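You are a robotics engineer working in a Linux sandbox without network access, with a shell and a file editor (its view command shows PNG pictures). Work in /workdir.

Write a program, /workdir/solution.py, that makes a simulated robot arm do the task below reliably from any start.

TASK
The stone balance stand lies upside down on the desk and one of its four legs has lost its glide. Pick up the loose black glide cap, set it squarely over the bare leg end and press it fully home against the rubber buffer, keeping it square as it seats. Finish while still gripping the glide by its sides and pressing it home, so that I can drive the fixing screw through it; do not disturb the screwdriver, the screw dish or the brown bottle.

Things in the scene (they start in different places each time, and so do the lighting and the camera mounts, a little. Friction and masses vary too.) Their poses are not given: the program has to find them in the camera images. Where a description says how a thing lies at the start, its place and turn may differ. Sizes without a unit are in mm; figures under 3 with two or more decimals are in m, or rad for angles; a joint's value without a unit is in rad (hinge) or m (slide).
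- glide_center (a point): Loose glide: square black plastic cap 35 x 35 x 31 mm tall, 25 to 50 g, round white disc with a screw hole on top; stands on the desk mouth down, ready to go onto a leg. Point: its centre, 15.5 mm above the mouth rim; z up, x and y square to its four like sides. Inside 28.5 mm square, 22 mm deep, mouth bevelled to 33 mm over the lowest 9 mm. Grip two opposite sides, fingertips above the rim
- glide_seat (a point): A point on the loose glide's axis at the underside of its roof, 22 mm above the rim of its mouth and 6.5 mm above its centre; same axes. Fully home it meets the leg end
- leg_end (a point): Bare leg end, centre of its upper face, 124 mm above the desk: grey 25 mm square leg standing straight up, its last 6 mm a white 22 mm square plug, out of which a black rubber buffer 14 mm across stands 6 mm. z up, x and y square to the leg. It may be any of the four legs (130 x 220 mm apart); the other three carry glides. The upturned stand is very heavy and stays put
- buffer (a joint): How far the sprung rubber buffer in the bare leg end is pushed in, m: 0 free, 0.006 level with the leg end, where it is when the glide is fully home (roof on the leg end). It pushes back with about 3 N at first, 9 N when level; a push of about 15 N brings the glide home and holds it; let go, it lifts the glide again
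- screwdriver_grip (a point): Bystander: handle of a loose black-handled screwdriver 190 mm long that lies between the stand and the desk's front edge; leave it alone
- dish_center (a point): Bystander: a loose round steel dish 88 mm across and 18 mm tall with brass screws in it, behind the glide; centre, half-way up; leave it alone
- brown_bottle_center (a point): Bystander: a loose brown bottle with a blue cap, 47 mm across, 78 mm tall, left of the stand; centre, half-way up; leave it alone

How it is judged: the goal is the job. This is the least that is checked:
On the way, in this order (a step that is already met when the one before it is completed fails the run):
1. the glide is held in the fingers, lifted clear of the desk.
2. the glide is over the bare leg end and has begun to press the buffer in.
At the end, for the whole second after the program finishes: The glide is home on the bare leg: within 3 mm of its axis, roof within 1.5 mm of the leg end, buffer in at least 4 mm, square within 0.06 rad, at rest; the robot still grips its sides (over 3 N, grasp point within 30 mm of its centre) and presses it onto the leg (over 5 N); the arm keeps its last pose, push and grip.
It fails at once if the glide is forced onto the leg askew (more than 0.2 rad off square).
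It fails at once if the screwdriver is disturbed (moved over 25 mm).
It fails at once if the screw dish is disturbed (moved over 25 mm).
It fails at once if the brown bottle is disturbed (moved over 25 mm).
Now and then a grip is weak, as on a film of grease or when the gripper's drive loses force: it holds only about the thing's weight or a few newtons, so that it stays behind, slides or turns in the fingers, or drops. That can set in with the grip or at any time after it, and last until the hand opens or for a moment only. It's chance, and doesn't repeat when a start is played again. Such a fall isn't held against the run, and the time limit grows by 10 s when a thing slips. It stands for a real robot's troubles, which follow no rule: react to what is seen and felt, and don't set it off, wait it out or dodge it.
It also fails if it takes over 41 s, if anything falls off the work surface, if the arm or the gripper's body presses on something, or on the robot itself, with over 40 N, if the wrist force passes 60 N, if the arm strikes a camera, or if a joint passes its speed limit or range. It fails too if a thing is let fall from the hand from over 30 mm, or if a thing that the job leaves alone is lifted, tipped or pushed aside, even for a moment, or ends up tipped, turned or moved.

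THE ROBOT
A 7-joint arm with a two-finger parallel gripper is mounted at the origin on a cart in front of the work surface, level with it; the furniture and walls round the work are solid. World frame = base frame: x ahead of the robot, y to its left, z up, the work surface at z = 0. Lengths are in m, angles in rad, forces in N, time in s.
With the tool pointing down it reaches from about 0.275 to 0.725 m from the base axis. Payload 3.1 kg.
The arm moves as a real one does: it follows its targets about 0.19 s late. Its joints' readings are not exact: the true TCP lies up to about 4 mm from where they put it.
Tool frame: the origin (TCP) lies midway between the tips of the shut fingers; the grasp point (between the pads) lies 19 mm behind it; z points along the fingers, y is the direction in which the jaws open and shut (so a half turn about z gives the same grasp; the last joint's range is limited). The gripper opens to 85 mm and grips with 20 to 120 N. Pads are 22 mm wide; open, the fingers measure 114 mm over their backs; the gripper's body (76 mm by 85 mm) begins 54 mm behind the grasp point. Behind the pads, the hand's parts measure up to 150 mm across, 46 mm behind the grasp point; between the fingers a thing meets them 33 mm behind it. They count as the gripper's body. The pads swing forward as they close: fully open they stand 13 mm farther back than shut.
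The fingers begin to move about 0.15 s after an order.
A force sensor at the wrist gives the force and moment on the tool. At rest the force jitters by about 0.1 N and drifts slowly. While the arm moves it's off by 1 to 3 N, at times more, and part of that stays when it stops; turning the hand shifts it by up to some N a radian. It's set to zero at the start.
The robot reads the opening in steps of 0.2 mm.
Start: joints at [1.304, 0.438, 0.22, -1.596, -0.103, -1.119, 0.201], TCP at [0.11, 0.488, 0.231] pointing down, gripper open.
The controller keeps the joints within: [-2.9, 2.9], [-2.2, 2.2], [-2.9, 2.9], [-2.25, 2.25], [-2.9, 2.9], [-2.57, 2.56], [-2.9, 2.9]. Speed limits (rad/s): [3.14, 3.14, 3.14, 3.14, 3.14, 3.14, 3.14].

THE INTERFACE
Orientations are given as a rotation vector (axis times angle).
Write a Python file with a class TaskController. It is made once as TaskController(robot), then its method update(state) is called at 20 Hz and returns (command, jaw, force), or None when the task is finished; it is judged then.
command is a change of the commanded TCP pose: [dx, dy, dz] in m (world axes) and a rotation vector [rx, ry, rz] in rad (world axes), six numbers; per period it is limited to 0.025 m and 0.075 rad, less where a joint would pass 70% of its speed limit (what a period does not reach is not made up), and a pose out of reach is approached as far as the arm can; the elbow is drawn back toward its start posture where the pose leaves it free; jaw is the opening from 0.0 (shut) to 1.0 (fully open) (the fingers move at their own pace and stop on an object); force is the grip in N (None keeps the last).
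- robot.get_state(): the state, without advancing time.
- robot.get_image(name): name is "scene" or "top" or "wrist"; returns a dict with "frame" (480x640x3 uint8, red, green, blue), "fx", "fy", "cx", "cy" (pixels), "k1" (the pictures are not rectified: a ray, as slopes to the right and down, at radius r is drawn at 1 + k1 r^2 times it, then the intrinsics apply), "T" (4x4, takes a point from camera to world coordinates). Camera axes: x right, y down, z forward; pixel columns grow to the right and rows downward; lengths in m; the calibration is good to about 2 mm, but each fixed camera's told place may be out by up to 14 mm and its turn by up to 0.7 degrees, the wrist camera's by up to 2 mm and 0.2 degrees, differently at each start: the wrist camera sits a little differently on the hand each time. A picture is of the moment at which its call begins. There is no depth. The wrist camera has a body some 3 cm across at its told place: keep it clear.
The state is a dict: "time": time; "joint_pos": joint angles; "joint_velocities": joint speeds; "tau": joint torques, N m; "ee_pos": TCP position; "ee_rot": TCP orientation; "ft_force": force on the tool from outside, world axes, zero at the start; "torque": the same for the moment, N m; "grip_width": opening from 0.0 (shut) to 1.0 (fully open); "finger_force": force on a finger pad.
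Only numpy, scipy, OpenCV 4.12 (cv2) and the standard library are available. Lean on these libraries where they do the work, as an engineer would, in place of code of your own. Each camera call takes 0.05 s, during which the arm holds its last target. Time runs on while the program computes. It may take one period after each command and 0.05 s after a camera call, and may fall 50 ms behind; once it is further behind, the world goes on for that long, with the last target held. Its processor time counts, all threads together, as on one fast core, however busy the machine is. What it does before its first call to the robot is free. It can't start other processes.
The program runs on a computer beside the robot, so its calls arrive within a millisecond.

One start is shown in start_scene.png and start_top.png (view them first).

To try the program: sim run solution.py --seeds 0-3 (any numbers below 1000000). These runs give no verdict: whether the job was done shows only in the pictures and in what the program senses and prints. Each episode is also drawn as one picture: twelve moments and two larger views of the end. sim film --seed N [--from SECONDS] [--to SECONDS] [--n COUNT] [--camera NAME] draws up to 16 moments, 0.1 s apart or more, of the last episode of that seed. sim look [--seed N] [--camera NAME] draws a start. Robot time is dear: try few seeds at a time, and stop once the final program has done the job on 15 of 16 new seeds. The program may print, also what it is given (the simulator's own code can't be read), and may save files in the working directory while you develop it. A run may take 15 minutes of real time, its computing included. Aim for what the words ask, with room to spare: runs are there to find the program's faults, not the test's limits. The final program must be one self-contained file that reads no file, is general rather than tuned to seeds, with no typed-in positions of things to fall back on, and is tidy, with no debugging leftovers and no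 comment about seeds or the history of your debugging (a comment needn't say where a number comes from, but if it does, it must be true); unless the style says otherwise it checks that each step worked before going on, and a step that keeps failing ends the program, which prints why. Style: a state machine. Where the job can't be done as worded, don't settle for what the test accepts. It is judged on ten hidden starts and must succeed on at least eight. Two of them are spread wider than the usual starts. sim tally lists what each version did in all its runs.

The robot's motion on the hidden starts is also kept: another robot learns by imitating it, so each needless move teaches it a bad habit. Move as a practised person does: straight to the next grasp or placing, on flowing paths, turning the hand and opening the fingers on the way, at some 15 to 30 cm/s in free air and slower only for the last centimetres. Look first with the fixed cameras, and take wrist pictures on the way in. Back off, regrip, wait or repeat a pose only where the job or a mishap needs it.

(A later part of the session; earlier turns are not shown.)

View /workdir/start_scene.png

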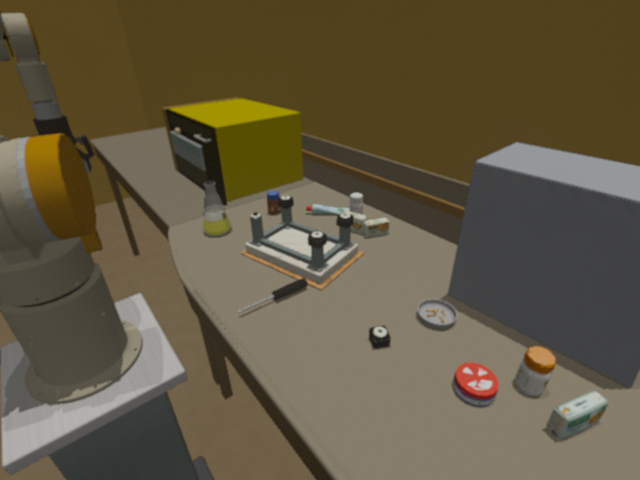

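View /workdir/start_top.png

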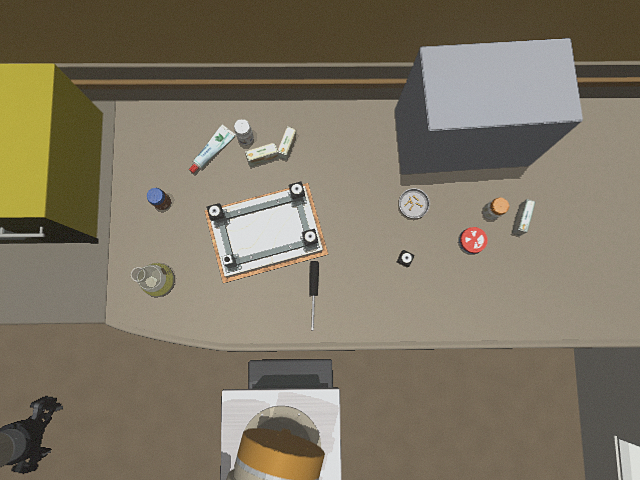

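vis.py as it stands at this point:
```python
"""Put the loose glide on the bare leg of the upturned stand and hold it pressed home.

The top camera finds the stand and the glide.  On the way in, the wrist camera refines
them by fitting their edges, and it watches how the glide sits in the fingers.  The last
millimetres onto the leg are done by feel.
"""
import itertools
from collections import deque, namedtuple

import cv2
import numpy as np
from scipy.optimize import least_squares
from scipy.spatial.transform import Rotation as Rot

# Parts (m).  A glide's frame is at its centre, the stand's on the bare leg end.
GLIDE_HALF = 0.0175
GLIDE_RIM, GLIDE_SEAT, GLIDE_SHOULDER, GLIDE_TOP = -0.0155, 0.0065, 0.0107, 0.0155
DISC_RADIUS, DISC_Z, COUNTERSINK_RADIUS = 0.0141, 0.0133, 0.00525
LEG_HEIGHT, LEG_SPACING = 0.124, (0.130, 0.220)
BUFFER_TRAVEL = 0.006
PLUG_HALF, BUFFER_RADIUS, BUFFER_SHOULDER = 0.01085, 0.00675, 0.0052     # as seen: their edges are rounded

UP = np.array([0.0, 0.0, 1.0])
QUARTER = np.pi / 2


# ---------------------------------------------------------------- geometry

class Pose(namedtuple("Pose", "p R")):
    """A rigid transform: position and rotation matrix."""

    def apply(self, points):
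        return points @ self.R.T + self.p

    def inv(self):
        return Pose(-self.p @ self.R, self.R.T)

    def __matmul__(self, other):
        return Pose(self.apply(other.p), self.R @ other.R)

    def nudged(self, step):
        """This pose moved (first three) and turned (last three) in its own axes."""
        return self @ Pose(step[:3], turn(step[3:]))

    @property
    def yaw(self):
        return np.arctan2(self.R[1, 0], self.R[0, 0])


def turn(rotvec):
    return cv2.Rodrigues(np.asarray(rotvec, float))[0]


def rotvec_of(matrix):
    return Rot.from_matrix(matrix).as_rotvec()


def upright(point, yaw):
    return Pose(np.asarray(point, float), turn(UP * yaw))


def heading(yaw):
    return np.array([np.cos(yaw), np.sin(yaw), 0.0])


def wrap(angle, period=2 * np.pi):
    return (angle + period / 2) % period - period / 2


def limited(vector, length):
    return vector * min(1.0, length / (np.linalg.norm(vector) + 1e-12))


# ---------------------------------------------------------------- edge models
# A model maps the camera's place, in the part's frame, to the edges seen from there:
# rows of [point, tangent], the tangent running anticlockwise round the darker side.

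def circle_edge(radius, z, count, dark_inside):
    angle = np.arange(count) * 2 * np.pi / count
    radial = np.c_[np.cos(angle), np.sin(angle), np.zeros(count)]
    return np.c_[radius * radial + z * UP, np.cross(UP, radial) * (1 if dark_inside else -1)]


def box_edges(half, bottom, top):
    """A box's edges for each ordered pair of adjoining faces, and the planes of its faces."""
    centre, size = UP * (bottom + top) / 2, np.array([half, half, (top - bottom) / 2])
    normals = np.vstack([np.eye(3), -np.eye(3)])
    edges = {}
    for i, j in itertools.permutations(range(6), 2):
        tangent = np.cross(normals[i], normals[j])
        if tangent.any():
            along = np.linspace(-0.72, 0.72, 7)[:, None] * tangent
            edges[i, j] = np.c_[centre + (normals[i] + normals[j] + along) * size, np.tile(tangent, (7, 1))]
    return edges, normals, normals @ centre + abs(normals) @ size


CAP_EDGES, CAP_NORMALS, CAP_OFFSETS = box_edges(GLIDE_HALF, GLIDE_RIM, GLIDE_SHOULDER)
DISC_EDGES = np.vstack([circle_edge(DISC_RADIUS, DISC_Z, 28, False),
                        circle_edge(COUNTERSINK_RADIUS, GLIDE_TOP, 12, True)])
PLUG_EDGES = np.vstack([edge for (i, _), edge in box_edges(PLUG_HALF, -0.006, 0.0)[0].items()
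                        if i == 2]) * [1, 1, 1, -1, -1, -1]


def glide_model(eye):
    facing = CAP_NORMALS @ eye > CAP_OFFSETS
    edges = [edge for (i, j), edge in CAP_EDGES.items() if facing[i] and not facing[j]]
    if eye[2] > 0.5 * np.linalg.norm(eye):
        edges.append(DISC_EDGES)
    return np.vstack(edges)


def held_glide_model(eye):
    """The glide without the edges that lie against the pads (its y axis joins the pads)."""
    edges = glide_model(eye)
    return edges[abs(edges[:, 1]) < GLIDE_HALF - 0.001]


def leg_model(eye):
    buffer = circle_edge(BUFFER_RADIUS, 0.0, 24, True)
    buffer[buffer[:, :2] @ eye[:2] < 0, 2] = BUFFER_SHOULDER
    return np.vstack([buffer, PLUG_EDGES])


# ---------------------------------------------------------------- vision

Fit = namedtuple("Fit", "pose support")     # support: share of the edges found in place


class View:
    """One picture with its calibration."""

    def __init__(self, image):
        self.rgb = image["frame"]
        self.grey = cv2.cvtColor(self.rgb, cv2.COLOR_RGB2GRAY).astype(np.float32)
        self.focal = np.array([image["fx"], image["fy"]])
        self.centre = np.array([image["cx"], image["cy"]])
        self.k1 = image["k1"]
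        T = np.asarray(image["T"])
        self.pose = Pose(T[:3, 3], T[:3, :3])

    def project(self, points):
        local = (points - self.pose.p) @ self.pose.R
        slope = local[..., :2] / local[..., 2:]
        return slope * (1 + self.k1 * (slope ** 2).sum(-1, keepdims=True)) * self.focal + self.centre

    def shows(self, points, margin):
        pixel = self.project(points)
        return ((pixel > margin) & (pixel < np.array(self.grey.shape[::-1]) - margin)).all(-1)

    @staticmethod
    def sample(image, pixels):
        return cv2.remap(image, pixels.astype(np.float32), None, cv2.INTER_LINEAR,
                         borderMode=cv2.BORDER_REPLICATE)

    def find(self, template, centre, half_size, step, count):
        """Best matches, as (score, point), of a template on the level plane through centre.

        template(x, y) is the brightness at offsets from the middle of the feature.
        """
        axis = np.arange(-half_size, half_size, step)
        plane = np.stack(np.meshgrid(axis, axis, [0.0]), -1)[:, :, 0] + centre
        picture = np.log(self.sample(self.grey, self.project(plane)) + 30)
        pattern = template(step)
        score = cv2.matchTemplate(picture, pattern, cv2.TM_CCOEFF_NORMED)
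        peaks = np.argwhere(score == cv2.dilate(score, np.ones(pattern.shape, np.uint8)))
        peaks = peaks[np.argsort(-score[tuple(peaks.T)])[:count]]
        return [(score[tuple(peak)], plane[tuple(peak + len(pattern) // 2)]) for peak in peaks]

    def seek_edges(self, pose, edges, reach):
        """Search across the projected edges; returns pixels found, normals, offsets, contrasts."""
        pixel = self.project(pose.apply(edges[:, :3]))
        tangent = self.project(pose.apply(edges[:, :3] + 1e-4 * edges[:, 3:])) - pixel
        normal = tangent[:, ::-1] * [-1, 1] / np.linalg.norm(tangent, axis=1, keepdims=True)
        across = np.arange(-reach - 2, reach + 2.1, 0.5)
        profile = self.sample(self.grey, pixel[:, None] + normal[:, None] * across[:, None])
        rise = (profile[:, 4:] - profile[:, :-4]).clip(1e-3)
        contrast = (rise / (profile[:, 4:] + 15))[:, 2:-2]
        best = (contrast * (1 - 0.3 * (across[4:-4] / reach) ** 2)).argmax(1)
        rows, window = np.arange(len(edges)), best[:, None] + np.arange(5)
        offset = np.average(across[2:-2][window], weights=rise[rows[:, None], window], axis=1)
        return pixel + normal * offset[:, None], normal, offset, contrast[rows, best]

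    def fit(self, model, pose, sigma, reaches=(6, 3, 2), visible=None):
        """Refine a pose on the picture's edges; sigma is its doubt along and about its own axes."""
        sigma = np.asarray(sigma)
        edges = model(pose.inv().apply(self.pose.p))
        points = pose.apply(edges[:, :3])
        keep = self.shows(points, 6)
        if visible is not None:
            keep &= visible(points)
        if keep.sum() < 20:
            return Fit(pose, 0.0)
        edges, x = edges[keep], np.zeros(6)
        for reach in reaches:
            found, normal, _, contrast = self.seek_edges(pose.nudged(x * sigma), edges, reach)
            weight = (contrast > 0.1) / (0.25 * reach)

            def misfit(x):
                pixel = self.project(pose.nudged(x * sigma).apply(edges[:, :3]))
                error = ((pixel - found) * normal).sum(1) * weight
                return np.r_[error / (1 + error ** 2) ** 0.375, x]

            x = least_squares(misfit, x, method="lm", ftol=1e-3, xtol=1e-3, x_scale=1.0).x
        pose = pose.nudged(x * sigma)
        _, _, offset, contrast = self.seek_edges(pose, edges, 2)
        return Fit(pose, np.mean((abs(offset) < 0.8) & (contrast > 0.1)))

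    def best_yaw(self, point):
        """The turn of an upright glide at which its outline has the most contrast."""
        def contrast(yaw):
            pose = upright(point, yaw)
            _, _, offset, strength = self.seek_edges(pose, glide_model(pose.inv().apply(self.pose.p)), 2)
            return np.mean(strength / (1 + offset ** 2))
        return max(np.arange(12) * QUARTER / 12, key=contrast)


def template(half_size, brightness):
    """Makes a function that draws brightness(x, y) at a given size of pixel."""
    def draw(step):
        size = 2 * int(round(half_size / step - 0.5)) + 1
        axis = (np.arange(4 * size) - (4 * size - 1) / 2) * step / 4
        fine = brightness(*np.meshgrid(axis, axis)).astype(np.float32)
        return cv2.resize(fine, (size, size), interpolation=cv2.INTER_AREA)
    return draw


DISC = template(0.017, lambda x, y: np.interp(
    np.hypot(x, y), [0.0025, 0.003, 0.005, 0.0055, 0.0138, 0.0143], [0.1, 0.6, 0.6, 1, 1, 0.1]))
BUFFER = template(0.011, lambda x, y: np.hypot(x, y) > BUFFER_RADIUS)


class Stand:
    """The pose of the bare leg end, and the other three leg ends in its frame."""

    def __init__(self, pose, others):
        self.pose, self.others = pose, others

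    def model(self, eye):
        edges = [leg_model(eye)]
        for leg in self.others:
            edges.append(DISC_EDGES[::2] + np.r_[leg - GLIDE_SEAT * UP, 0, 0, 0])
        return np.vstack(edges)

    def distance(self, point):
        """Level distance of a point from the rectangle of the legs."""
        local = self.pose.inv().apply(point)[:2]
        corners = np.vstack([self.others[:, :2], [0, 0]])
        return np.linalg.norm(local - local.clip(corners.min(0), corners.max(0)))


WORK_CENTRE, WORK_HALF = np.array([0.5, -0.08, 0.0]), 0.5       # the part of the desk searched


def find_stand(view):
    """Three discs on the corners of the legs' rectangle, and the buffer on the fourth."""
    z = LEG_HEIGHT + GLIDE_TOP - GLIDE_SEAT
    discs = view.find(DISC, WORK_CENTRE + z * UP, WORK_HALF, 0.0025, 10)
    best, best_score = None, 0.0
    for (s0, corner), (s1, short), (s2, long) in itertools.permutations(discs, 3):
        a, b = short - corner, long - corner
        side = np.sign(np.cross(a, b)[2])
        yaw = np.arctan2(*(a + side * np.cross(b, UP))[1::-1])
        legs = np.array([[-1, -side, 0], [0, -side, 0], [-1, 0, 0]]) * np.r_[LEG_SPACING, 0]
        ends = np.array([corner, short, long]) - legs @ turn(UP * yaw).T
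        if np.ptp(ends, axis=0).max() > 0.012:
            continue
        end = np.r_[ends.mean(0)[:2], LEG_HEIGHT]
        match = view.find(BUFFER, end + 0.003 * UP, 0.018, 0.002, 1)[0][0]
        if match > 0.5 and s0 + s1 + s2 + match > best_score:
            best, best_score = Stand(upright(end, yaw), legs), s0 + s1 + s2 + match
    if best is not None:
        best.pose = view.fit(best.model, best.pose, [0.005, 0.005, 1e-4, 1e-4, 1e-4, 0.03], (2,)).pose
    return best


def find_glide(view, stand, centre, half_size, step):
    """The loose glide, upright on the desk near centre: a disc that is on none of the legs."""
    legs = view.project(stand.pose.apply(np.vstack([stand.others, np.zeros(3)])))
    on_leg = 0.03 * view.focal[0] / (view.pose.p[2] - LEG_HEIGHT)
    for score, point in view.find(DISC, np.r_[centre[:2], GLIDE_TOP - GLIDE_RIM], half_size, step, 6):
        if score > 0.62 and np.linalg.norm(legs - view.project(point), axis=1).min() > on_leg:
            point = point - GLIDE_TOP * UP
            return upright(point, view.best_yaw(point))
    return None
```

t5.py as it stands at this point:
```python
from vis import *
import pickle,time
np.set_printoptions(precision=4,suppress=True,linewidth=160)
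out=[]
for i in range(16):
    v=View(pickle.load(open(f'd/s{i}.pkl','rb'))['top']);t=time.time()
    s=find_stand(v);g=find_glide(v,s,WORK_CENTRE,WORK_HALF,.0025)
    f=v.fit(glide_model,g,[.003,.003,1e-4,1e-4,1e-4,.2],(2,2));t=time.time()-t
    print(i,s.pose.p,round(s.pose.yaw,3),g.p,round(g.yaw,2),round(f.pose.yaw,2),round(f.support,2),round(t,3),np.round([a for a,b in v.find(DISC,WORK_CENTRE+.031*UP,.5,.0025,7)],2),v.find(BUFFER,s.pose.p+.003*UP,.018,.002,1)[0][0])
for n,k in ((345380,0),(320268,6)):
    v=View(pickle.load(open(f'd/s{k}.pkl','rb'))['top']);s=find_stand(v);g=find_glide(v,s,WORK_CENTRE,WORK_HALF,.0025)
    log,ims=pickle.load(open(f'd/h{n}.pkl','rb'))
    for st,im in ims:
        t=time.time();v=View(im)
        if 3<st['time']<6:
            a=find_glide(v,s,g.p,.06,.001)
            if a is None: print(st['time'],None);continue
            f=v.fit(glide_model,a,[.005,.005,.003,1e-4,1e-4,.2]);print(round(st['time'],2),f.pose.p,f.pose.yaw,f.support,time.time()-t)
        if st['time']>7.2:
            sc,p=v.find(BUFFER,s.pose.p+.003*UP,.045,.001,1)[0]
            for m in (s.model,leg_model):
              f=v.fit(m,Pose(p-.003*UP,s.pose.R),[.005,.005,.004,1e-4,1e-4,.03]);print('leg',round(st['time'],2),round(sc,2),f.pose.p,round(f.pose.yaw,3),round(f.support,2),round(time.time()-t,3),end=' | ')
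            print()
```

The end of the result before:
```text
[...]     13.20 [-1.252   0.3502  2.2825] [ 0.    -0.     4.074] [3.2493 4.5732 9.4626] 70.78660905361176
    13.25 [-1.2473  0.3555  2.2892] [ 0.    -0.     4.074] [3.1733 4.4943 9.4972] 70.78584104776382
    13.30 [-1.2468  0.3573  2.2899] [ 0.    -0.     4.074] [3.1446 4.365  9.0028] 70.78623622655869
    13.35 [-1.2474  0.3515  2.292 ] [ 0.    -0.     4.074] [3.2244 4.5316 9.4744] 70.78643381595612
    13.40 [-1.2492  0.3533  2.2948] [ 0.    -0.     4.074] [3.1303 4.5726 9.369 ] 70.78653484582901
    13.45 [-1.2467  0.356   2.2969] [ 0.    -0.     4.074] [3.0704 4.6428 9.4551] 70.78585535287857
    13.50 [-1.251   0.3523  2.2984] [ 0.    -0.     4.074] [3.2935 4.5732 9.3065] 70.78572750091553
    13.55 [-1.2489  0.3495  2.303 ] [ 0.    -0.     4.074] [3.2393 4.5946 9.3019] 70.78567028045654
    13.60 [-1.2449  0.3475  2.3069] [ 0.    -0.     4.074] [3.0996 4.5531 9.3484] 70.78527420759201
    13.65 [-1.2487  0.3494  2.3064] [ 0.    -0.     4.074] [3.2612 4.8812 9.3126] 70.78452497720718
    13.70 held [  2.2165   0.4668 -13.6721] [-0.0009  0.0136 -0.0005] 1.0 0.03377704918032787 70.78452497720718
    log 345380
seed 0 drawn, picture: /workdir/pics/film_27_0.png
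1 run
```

```bash
cd /workdir; cat > t7.py <<'E'
from vis import *
import pickle,sys
np.set_printoptions(precision=1,suppress=True,linewidth=200)
log,ims=pickle.load(open(f'd/r{sys.argv[1]}.pkl','rb'))
a,b=map(float,sys.argv[2:4])
for st,n,ref,sent,jaw in log:
    if a<=st['time']<=b: print(f"{st['time']:.2f}",n,st['ee_pos']*1e3,ref*1e3,(ref-sent)*1e3,st['ft_force'],round(st['grip_width']*85,1),round(st['finger_force'],1))
if len(sys.argv)>4:
    ts=np.array([s['time'] for s,n,i in ims])
    fr=[ims[np.argmin(abs(ts-float(t)))][2]['frame'] for t in sys.argv[4:]]
    while len(fr)%3: fr.append(fr[-1]*0)
    cv2.imwrite('pics/a.png',np.vstack([np.hstack(fr[i:i+3]) for i in range(0,len(fr),3)])[...,::-1])
E
python3 t7.py 345380 3.6 5.8 4.0 5.3 6.9 7.1 7.5 13.7
```

View /workdir/pics/a.png

```text
3.60 reach [ 538.  -242.3  159.1] [ 559.6 -295.6  116.8] [ 0.  -0.   5.7] [ 0.   0.7 -0.3] 84.9 0.0
3.65 reach [ 544.4 -254.1  150.8] [ 565.1 -308.4   99.8] [ 0.  -0.   5.7] [ 0.5 -0.8 -0.2] 84.9 0.0
3.75 reach [ 553.3 -276.7  131.6] [ 567.2 -313.2   91.5] [ 0.  -0.   5.7] [ 2.1 -2.3 -0.7] 84.9 0.0
3.80 reach [ 555.6 -284.5  123.4] [ 568.9 -317.2   83.4] [ 0.  -0.   5.7] [ 0.4 -1.5  0.1] 84.9 0.0
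3.85 reach [ 559.3 -291.8  115.8] [ 570.3 -320.3   75.9] [ 0.  -0.   5.7] [ 3.  -1.1  1.4] 84.9 0.0
3.90 reach [ 561.4 -298.6  106.6] [ 572.2 -324.4   62.4] [ 0.  -0.   5.7] [ 1.6 -1.9 -1.2] 84.9 0.0
4.00 reach [ 564.9 -309.7   88.3] [ 572.7 -325.5   55.2] [ 0.  -0.   5.7] [ 0.3 -1.  -0.9] 84.9 0.0
4.05 reach [ 566.1 -313.3   81.2] [ 573.1 -326.2   46.1] [ 0.  -0.   5.7] [ 0.3 -1.  -0.3] 84.9 0.0
4.10 reach [ 568.8 -316.9   74.9] [ 573.3 -326.6   37.9] [ 0.  -0.   5.7] [ 1.5 -1.7  0.8] 84.9 0.0
4.15 reach [ 571.2 -319.9   67.5] [ 573.6 -326.8   24.9] [-0.2 -0.   5.7] [ 1.6 -2.3  0.2] 84.9 0.0
4.25 reach [ 572.9 -322.9   50.7] [ 573.7 -326.9   20. ] [-0.2  0.7  5.7] [ 1.  -2.   0.1] 84.9 0.0
4.30 reach [ 573.3 -323.6   43.6] [ 573.7 -326.9   16.1] [-0.1  1.1  5.7] [ 0.5 -0.8  0.1] 84.9 0.0
4.35 reach [ 574.9 -325.    37.6] [ 573.7 -326.9   13. ] [0.2 1.2 5.7] [ 1.5 -1.8 -0.1] 84.9 0.0
4.40 reach [ 575.6 -325.8   30.9] [ 573.7 -326.9   10.8] [0.5 1.2 5.7] [ 0.1 -0.4  0.2] 84.9 0.0
4.45 reach [ 575.8 -326.1   24.5] [ 573.7 -326.9    9.2] [0.8 1.2 5.7] [ 1.3  0.1 -1.5] 84.9 0.0
4.50 reach [ 576.  -326.7   19.6] [ 573.7 -326.9    8.1] [1.1 1.2 5.7] [ 1.3 -0.7 -0.7] 84.9 0.0
4.55 reach [ 575.8 -327.1   15.7] [ 573.7 -326.9    7.4] [1.3 1.2 5.7] [ 1.8 -0.1 -0.8] 84.9 0.0
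4.60 reach [ 575.2 -327.2   12.5] [ 573.7 -326.9    7. ] [1.5 1.1 5.7] [ 1.3 -0.4 -0.4] 84.9 0.0
4.65 grip [ 574.7 -327.3   10.3] [ 573.7 -326.9    6.8] [1.5 1.1 5.7] [ 1.2 -0.7 -0.5] 84.9 0.0
4.70 grip [ 574.4 -327.4    8.7] [ 573.7 -326.9    6.7] [1.5 1.1 5.7] [ 0.6 -1.1  0. ] 84.9 0.0
4.75 grip [ 574.2 -327.4    7.7] [ 573.7 -326.9    6.6] [1.5 1.1 5.7] [ 0.7 -1.3  0.4] 84.9 0.0
4.80 grip [ 574.1 -327.5    6.9] [ 573.7 -326.9    6.5] [1.5 1.1 5.7] [ 0.9 -0.9 -0.3] 84.9 0.0
4.85 grip [ 574.  -327.5    6.4] [ 573.7 -326.9    6.5] [1.5 1.1 5.7] [ 1.  -1.2 -0.1] 79.4 0.0
4.90 grip [ 573.8 -327.4    5.8] [ 573.7 -326.9    6.5] [1.5 1.1 5.7] [ 1.2 -0.9  0.1] 72.9 0.0
4.95 grip [ 573.6 -327.2    5.2] [ 573.7 -326.9    6.5] [1.5 1.1 5.7] [ 1.1 -0.6 -0. ] 65.9 0.0
5.00 grip [ 573.3 -327.1    4.7] [ 573.7 -326.9    6.5] [1.5 1.1 5.7] [ 1.  -0.9  0.2] 58.7 0.0
5.05 grip [ 573.1 -327.     4.2] [ 573.7 -326.9    6.5] [1.5 1.1 5.7] [ 0.7 -0.9  0. ] 51.3 0.0
5.10 grip [ 572.9 -326.8    3.7] [ 573.7 -326.9    6.5] [1.5 1.1 5.7] [ 0.6 -0.8 -0.4] 43.8 0.0
5.15 grip [ 572.7 -326.7    3.2] [ 573.7 -326.9    6.5] [1.5 1.1 5.7] [ 0.3 -1.  -0.4] 36.0 0.1
5.20 carry [ 573.1 -327.     3.5] [ 573.7 -326.9    6.5] [1.5 1.1 5.7] [ 1.2 -1.5  0.5] 33.8 69.7
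5.25 carry [ 573.  -327.     3.2] [ 573.3 -327.    11.9] [1.4 1.1 5. ] [-0.1  1.3 13.3] 33.8 71.6
5.35 carry [ 573.  -327.     3.2] [ 573.2 -327.    17.7] [1.3 1.1 5. ] [-0.1  2.5 16.9] 33.8 71.9
5.40 carry [ 573.  -326.9    3.3] [ 572.8 -326.1   25.8] [1.2 1.1 5. ] [ 0.5  0.4 10.2] 33.8 71.2
5.45 carry [ 572.6 -326.5    3.5] [ 570.7 -321.1   48.8] [1.  1.1 5. ] [ 0.5 -0.7 -0.6] 33.8 69.7
5.55 carry [ 572.1 -325.8   10.2] [ 569.2 -317.5   61.3] [1.  1.1 5. ] [ 0.2 -0.2  0.4] 33.8 69.7
5.60 carry [ 572.1 -326.    16.7] [ 566.9 -312.1   73.8] [1.  1.1 5. ] [ 1.7 -1.4 -0.7] 33.8 69.7
5.65 carry [ 570.5 -325.5   25.4] [ 560.9 -297.6   98.8] [0.  3.6 9.3] [-0.4 -0.6 -1.6] 33.8 69.7
5.75 carry [ 569.2 -323.8   50.7] [ 557.7 -289.8  111.3] [1.  1.1 5. ] [ 1.  -1.9  1.6] 33.8 69.7
5.80 carry [ 568.1 -322.1   61.6] [ 554.1 -281.   123.8] [1.  1.1 5. ] [ 3.1 -2.8  1. ] 33.8 69.7
```

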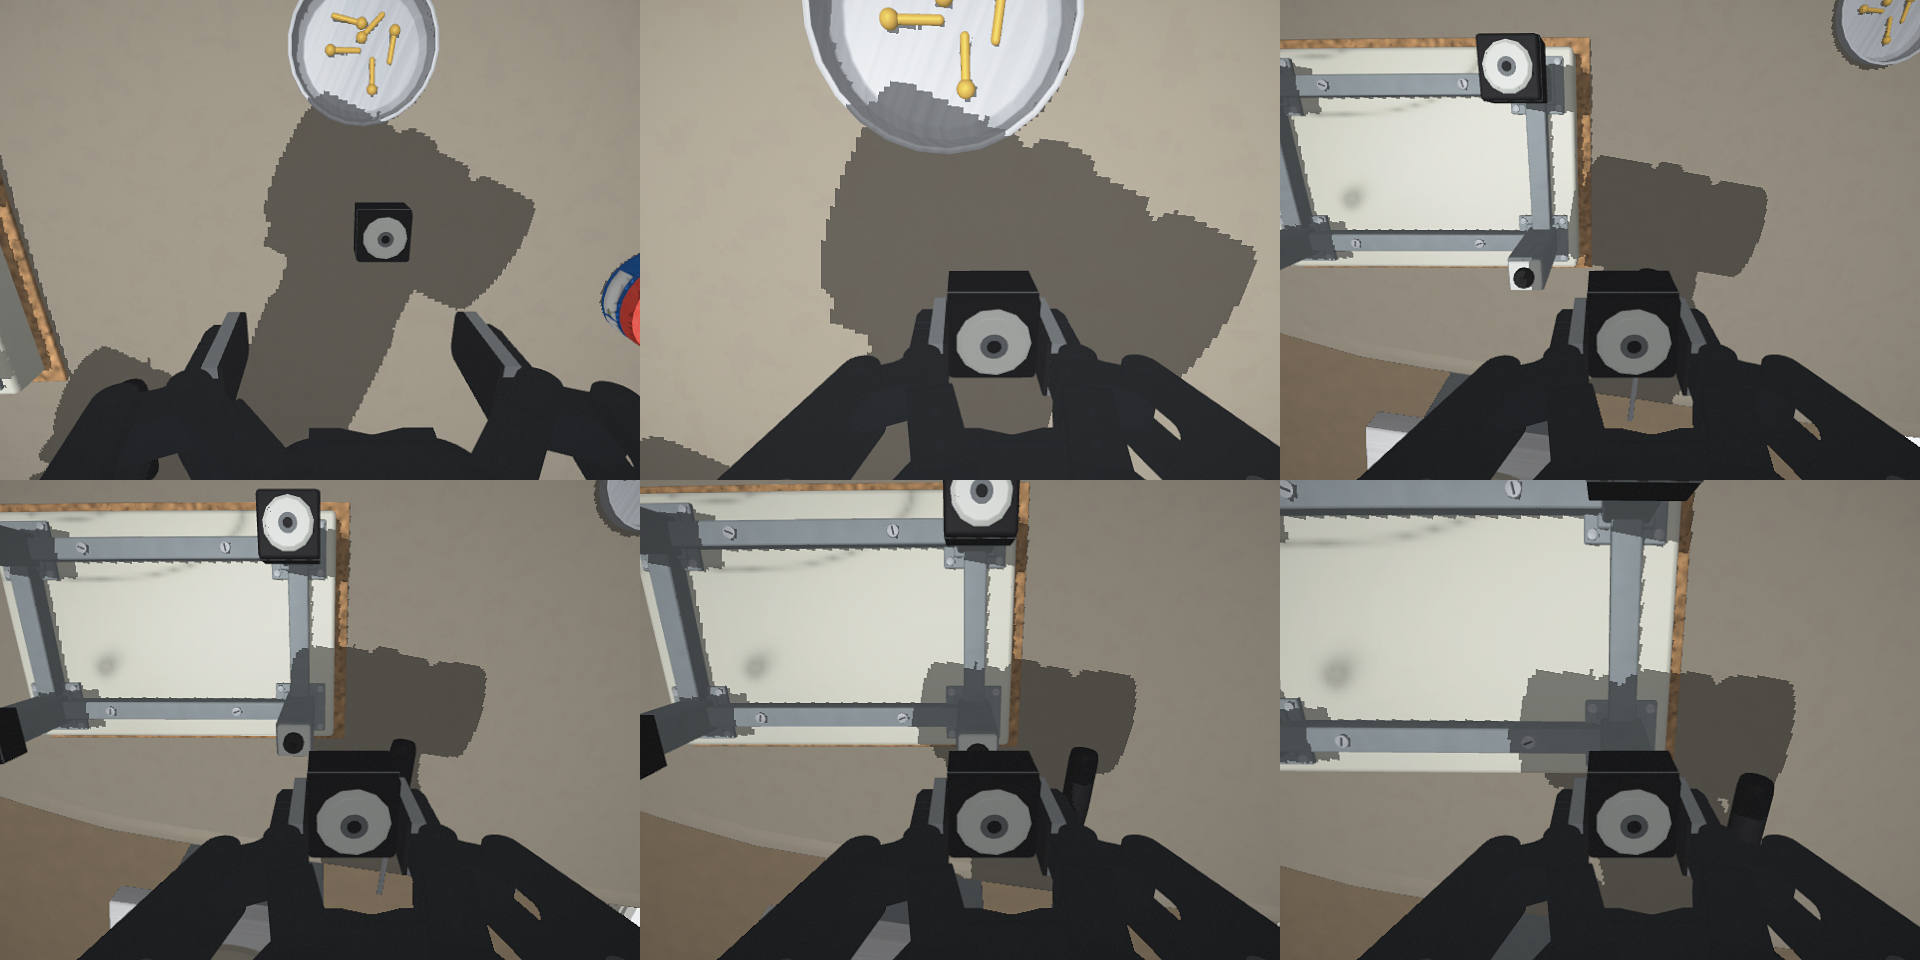

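```bash
cd /workdir; cat > t8.py <<'E'
from vis import *
import vis,pickle
np.set_printoptions(precision=3,suppress=True,linewidth=200)
# per-edge offsets in close views, with the pose locked upright
log,ims=pickle.load(open('d/r345380.pkl','rb'))
V=[(View(i),s) for s,n,i in ims if n=='wrist' and s['time']<5.3]
log,ims=pickle.load(open('d/h345380.pkl','rb'))
V+=[(View(i),s) for s,i in ims if 2.9<s['time']<5.2]
def model(d,eye,held):
    a=np.arange(28)*2*np.pi/28;rad=np.c_[np.cos(a),np.sin(a),0*a]
    lean=-(rad@eye)/eye[2]
    top=(d[2]+lean*(d[3]-d[1]))>d[0]
    P=np.where(top[:,None],rad*d[2]+UP*d[3],rad*d[0]+UP*d[1])
    e=glide_model(eye)[:-40].copy(); e[e[:,2]>.0106,2]=d[4]
    if held: e=e[abs(e[:,1])<.0165]
    return np.vstack([e,np.c_[P,-np.cross(UP,rad)],circle_edge(d[5],d[6],12,True)])
d=np.array([.0143,.012,.0125,.0155,.0107,.00525,.0155])
X=[]
for v,s in V:
    f=v.fit(glide_model if s['ee_pos'][2]>.02 else held_glide_model,upright([.5736,-.327,.015],.118),[.005,.005,.003,1e-4,1e-4,.1]);X.append(np.r_[f.pose.p,f.pose.yaw])
x=np.r_[d,np.ravel(X)]
for it in range(3):
    M=[]
    for k,(v,s) in enumerate(V):
        q=x[7+4*k:11+4*k];p=upright(q[:3],q[3]);eye=p.inv().apply(v.pose.p);h=s['ee_pos'][2]<.02
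        M.append((eye,h)+v.seek_edges(p,model(x[:7],eye,h),2))
    def f(x):
        o=[]
        for k,((v,s),(eye,h,fo,n,_,c)) in enumerate(zip(V,M)):
            q=x[7+4*k:11+4*k];p=upright(q[:3],q[3])
            o.append(((v.project(p.apply(model(x[:7],eye,h)[:,:3]))-fo)*n).sum(1)*(c>.1))
        return np.concatenate(o+[[(x[6]-.0155)*3e3,(x[3]-.0155)*1e3]])
    r=least_squares(f,x,loss='cauchy',f_scale=.3,x_scale=1e-3);x=r.x
print(x[:7]*1e3,np.median(abs(r.fun)));print(np.c_[x[7:].reshape(-1,4)*1e3,np.array(X)*1e3,[s['ee_pos'][2] for v,s in V]])
E
python3 t8.py
```

```text
[14.264 13.124  7.164 15.5   11.003  5.203 15.469] 0.06489398406734914
[[ 573.475 -328.976   13.125  119.641  573.6   -328.13    14.79   115.506    0.188]
 [ 573.292 -328.229   13.133  119.269  573.505 -327.835   14.287  118.276    0.151]
 [ 573.363 -327.389   13.74   118.196  573.59  -327.232   14.5    120.595    0.107]
 [ 573.684 -326.926   14.796  117.584  573.881 -326.857   15.301  119.106    0.068]
 [ 574.962 -327.26    16.249  119.866  575.266 -327.176   16.72   116.518    0.003]
 [ 573.645 -329.631   13.554  125.031  573.53  -328.687   14.955  125.416    0.233]
 [ 573.139 -329.589   12.049  121.55   573.222 -328.69    13.987  118.951    0.233]
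 [ 572.794 -328.683   11.926  119.625  572.957 -328.279   13.328  116.925    0.227]
 [ 572.725 -327.826   12.535  120.95   573.012 -327.589   13.942  123.28     0.206]
 [ 572.798 -327.301   13.033  115.148  573.079 -327.179   14.105  119.176    0.173]
 [ 573.046 -326.949   13.846  116.015  573.342 -326.887   14.671  114.84     0.138]
 [ 573.313 -326.802   14.498  118.093  573.531 -326.766   15.068  118.409    0.103]
 [ 573.437 -326.691   14.754  117.46   573.684 -326.651   15.302  116.837    0.079]
 [ 573.6   -326.65    15.014  118.21   573.799 -326.615   15.474  117.808    0.071]]
```

```bash
cd /workdir; cat > t8.py <<'E'
from vis import *
import vis,pickle
np.set_printoptions(precision=3,suppress=True,linewidth=200)
G=[]
log,ims=pickle.load(open('d/r345380.pkl','rb'))
G.append(([(View(i),s) for s,n,i in ims if n=='wrist' and s['time']<5.3],[.5736,-.327,.015,.118]))
for n,q in ((345380,[.5736,-.327,.015,.118]),(320268,[.6157,-.2557,.015,1.1])):
    log,ims=pickle.load(open(f'd/h{n}.pkl','rb'))
    G.append(([(View(i),s) for s,i in ims if 2.9<s['time']<7.3],q))
def model(d,eye,held):
    e=glide_model(eye)[:-40].copy(); top=e[:,2]>.0106;bot=e[:,2]<-.0154; e[top,2]=d[2]
    e[:,:2]*=np.where(top,d[5],np.where(bot,d[6],d[7]))[:,None]/.0175
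    if held: e=e[abs(e[:,1])<.0165]
    return np.vstack([e,circle_edge(d[0],d[1],28,False),circle_edge(d[3],d[4],12,True)])
d=np.array([.0142,.0131,.0107,.0052,.0155,.0175,.0175,.0175])
x=np.r_[d,np.ravel([g[1] for g in G])]
V=[(k,v,s) for k,g in enumerate(G) for v,s in g[0]]
for it in range(4):
    M=[]
    for k,v,s in V:
        q=x[8+4*k:12+4*k];p=upright(q[:3],q[3]);eye=p.inv().apply(v.pose.p);h=s['ee_pos'][2]<.02
        M.append((eye,h)+v.seek_edges(p,model(x[:8],eye,h),3))
    def f(x):
        o=[]
        for (k,v,s),(eye,h,fo,n,_,c) in zip(V,M):
            q=x[8+4*k:12+4*k];p=upright(q[:3],q[3])
            o.append(((v.project(p.apply(model(x[:8],eye,h)[:,:3]))-fo)*n).sum(1)*(c>.1))
        return np.concatenate(o)
    r=least_squares(f,x,loss='cauchy',f_scale=.5,x_scale=1e-3);x=r.x
print(x[:8]*1e3,np.median(abs(r.fun)));print(x[8:].reshape(-1,4)*1e3)
for k,v,s in V[:24]:
    q=x[8+4*k:12+4*k];p=upright(q[:3],q[3]);h=s['ee_pos'][2]<.02
    f=v.fit(lambda e:model(x[:8],e,h),p,[.005,.005,.003,1e-4,.05 if h else 1e-4,.1]);print(k,s['ee_pos'][2].round(3),(f.pose.p-p.p)*1e3,rotvec_of(p.R.T@f.pose.R))
E
python3 t8.py
```

```text
[14.124 14.029 11.465  5.116 15.952 17.489 17.133 17.347] 0.31359138653204643
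[[ 573.878 -327.136   14.601  112.208]
 [ 573.821 -326.775   14.966  122.959]
 [ 616.243 -255.614   15.78  1097.721]]
0 0.188 [-0.191 -0.523  0.389] [-0.    -0.     0.008]
0 0.151 [-0.146 -0.295 -0.05 ] [ 0.    -0.     0.006]
0 0.107 [0.162 0.252 0.477] [ 0.    -0.     0.006]
0 0.068 [0.429 0.497 0.945] [0.    0.    0.007]
0 0.003 [ 1.459 -0.001  1.616] [-0.     0.012  0.007]
1 0.233 [-0.321 -1.585 -0.238] [-0.     0.     0.002]
1 0.233 [-0.519 -1.297 -0.467] [ 0.    -0.     0.002]
1 0.227 [-0.561 -0.911 -0.522] [-0.    -0.    -0.004]
1 0.206 [-0.454 -0.492 -0.281] [ 0. -0.  0.]
1 0.173 [-0.265 -0.207 -0.099] [ 0.     0.    -0.005]
1 0.138 [-0.084 -0.044 -0.007] [-0.     0.    -0.006]
1 0.103 [0.062 0.072 0.168] [-0.     0.    -0.006]
1 0.079 [0.206 0.175 0.309] [-0.     0.    -0.004]
1 0.071 [0.312 0.207 0.443] [-0.     0.    -0.003]
1 0.068 [0.348 0.23  0.522] [-0.     0.    -0.004]
1 0.07 [0.376 0.256 0.478] [-0.     0.    -0.004]
1 0.072 [0.39  0.229 0.464] [-0.     0.    -0.004]
1 0.09 [0.259 0.121 0.224] [-0.     0.    -0.004]
1 0.133 [ 0.037 -0.077 -0.189] [-0.     0.    -0.005]
1 0.181 [-0.188 -0.291 -0.645] [ 0.    -0.    -0.004]
1 0.22 [-0.284 -0.585 -0.659] [ 0.    -0.     0.003]
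1 0.234 [-0.197 -0.848 -0.317] [-0.    -0.    -0.005]
2 0.232 [-0.26  -2.093 -0.852] [ 0.     0.    -0.001]
2 0.232 [-0.623 -1.693 -0.992] [ 0.     0.    -0.002]
```

```bash
cd /workdir; python3 - <<'E'
s=open('vis.py').read()
s=s.replace("-0.0155, 0.0065, 0.0107, 0.0155","-0.0155, 0.0065, 0.011, 0.0155").replace("0.0141, 0.0133, 0.00525","0.01415, 0.0134, 0.0052").replace("GLIDE_HALF = 0.0175","GLIDE_HALF = 0.0174")
s+='''

def clutter_map(view, point):
    """1 where the picture shows something other than the desk round a point, lit or shaded."""
    colour = np.log(cv2.blur(view.rgb, (3, 3)).astype(np.float32) + 8)
    angle, radius = np.meshgrid(np.arange(24) * np.pi / 12, [0.04, 0.06, 0.09])
    around = point + np.stack([radius * np.cos(angle), radius * np.sin(angle), 0 * angle], -1)
    change = colour - np.median(view.sample(colour, view.project(around)), axis=(0, 1))
    tint, light = abs(change[..., 0] - change[..., 2]), change[..., 1]
    return ((tint > 0.09) | (light < -1.0)).astype(np.float32)
'''
open('vis.py','w').write(s)
E
cat > t9.py <<'E'
from vis import *
import pickle
o=[]
for i in range(16):
    v=View(pickle.load(open(f'd/s{i}.pkl','rb'))['top'])
    s=find_stand(v);g=find_glide(v,s,WORK_CENTRE,WORK_HALF,.0025)
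    m=clutter_map(v,g.p);im=v.rgb.copy();im[m>0]=im[m>0]*.5+[0,127,0]
    o.append(cv2.resize(cv2.getRectSubPix(im,(160,160),tuple(v.project(g.p))),None,fx=2,fy=2))
cv2.imwrite('pics/a.png',np.vstack([np.hstack(o[i*4:i*4+4]) for i in range(4)])[...,::-1])
E
python3 t9.py
```

View /workdir/pics/a.png

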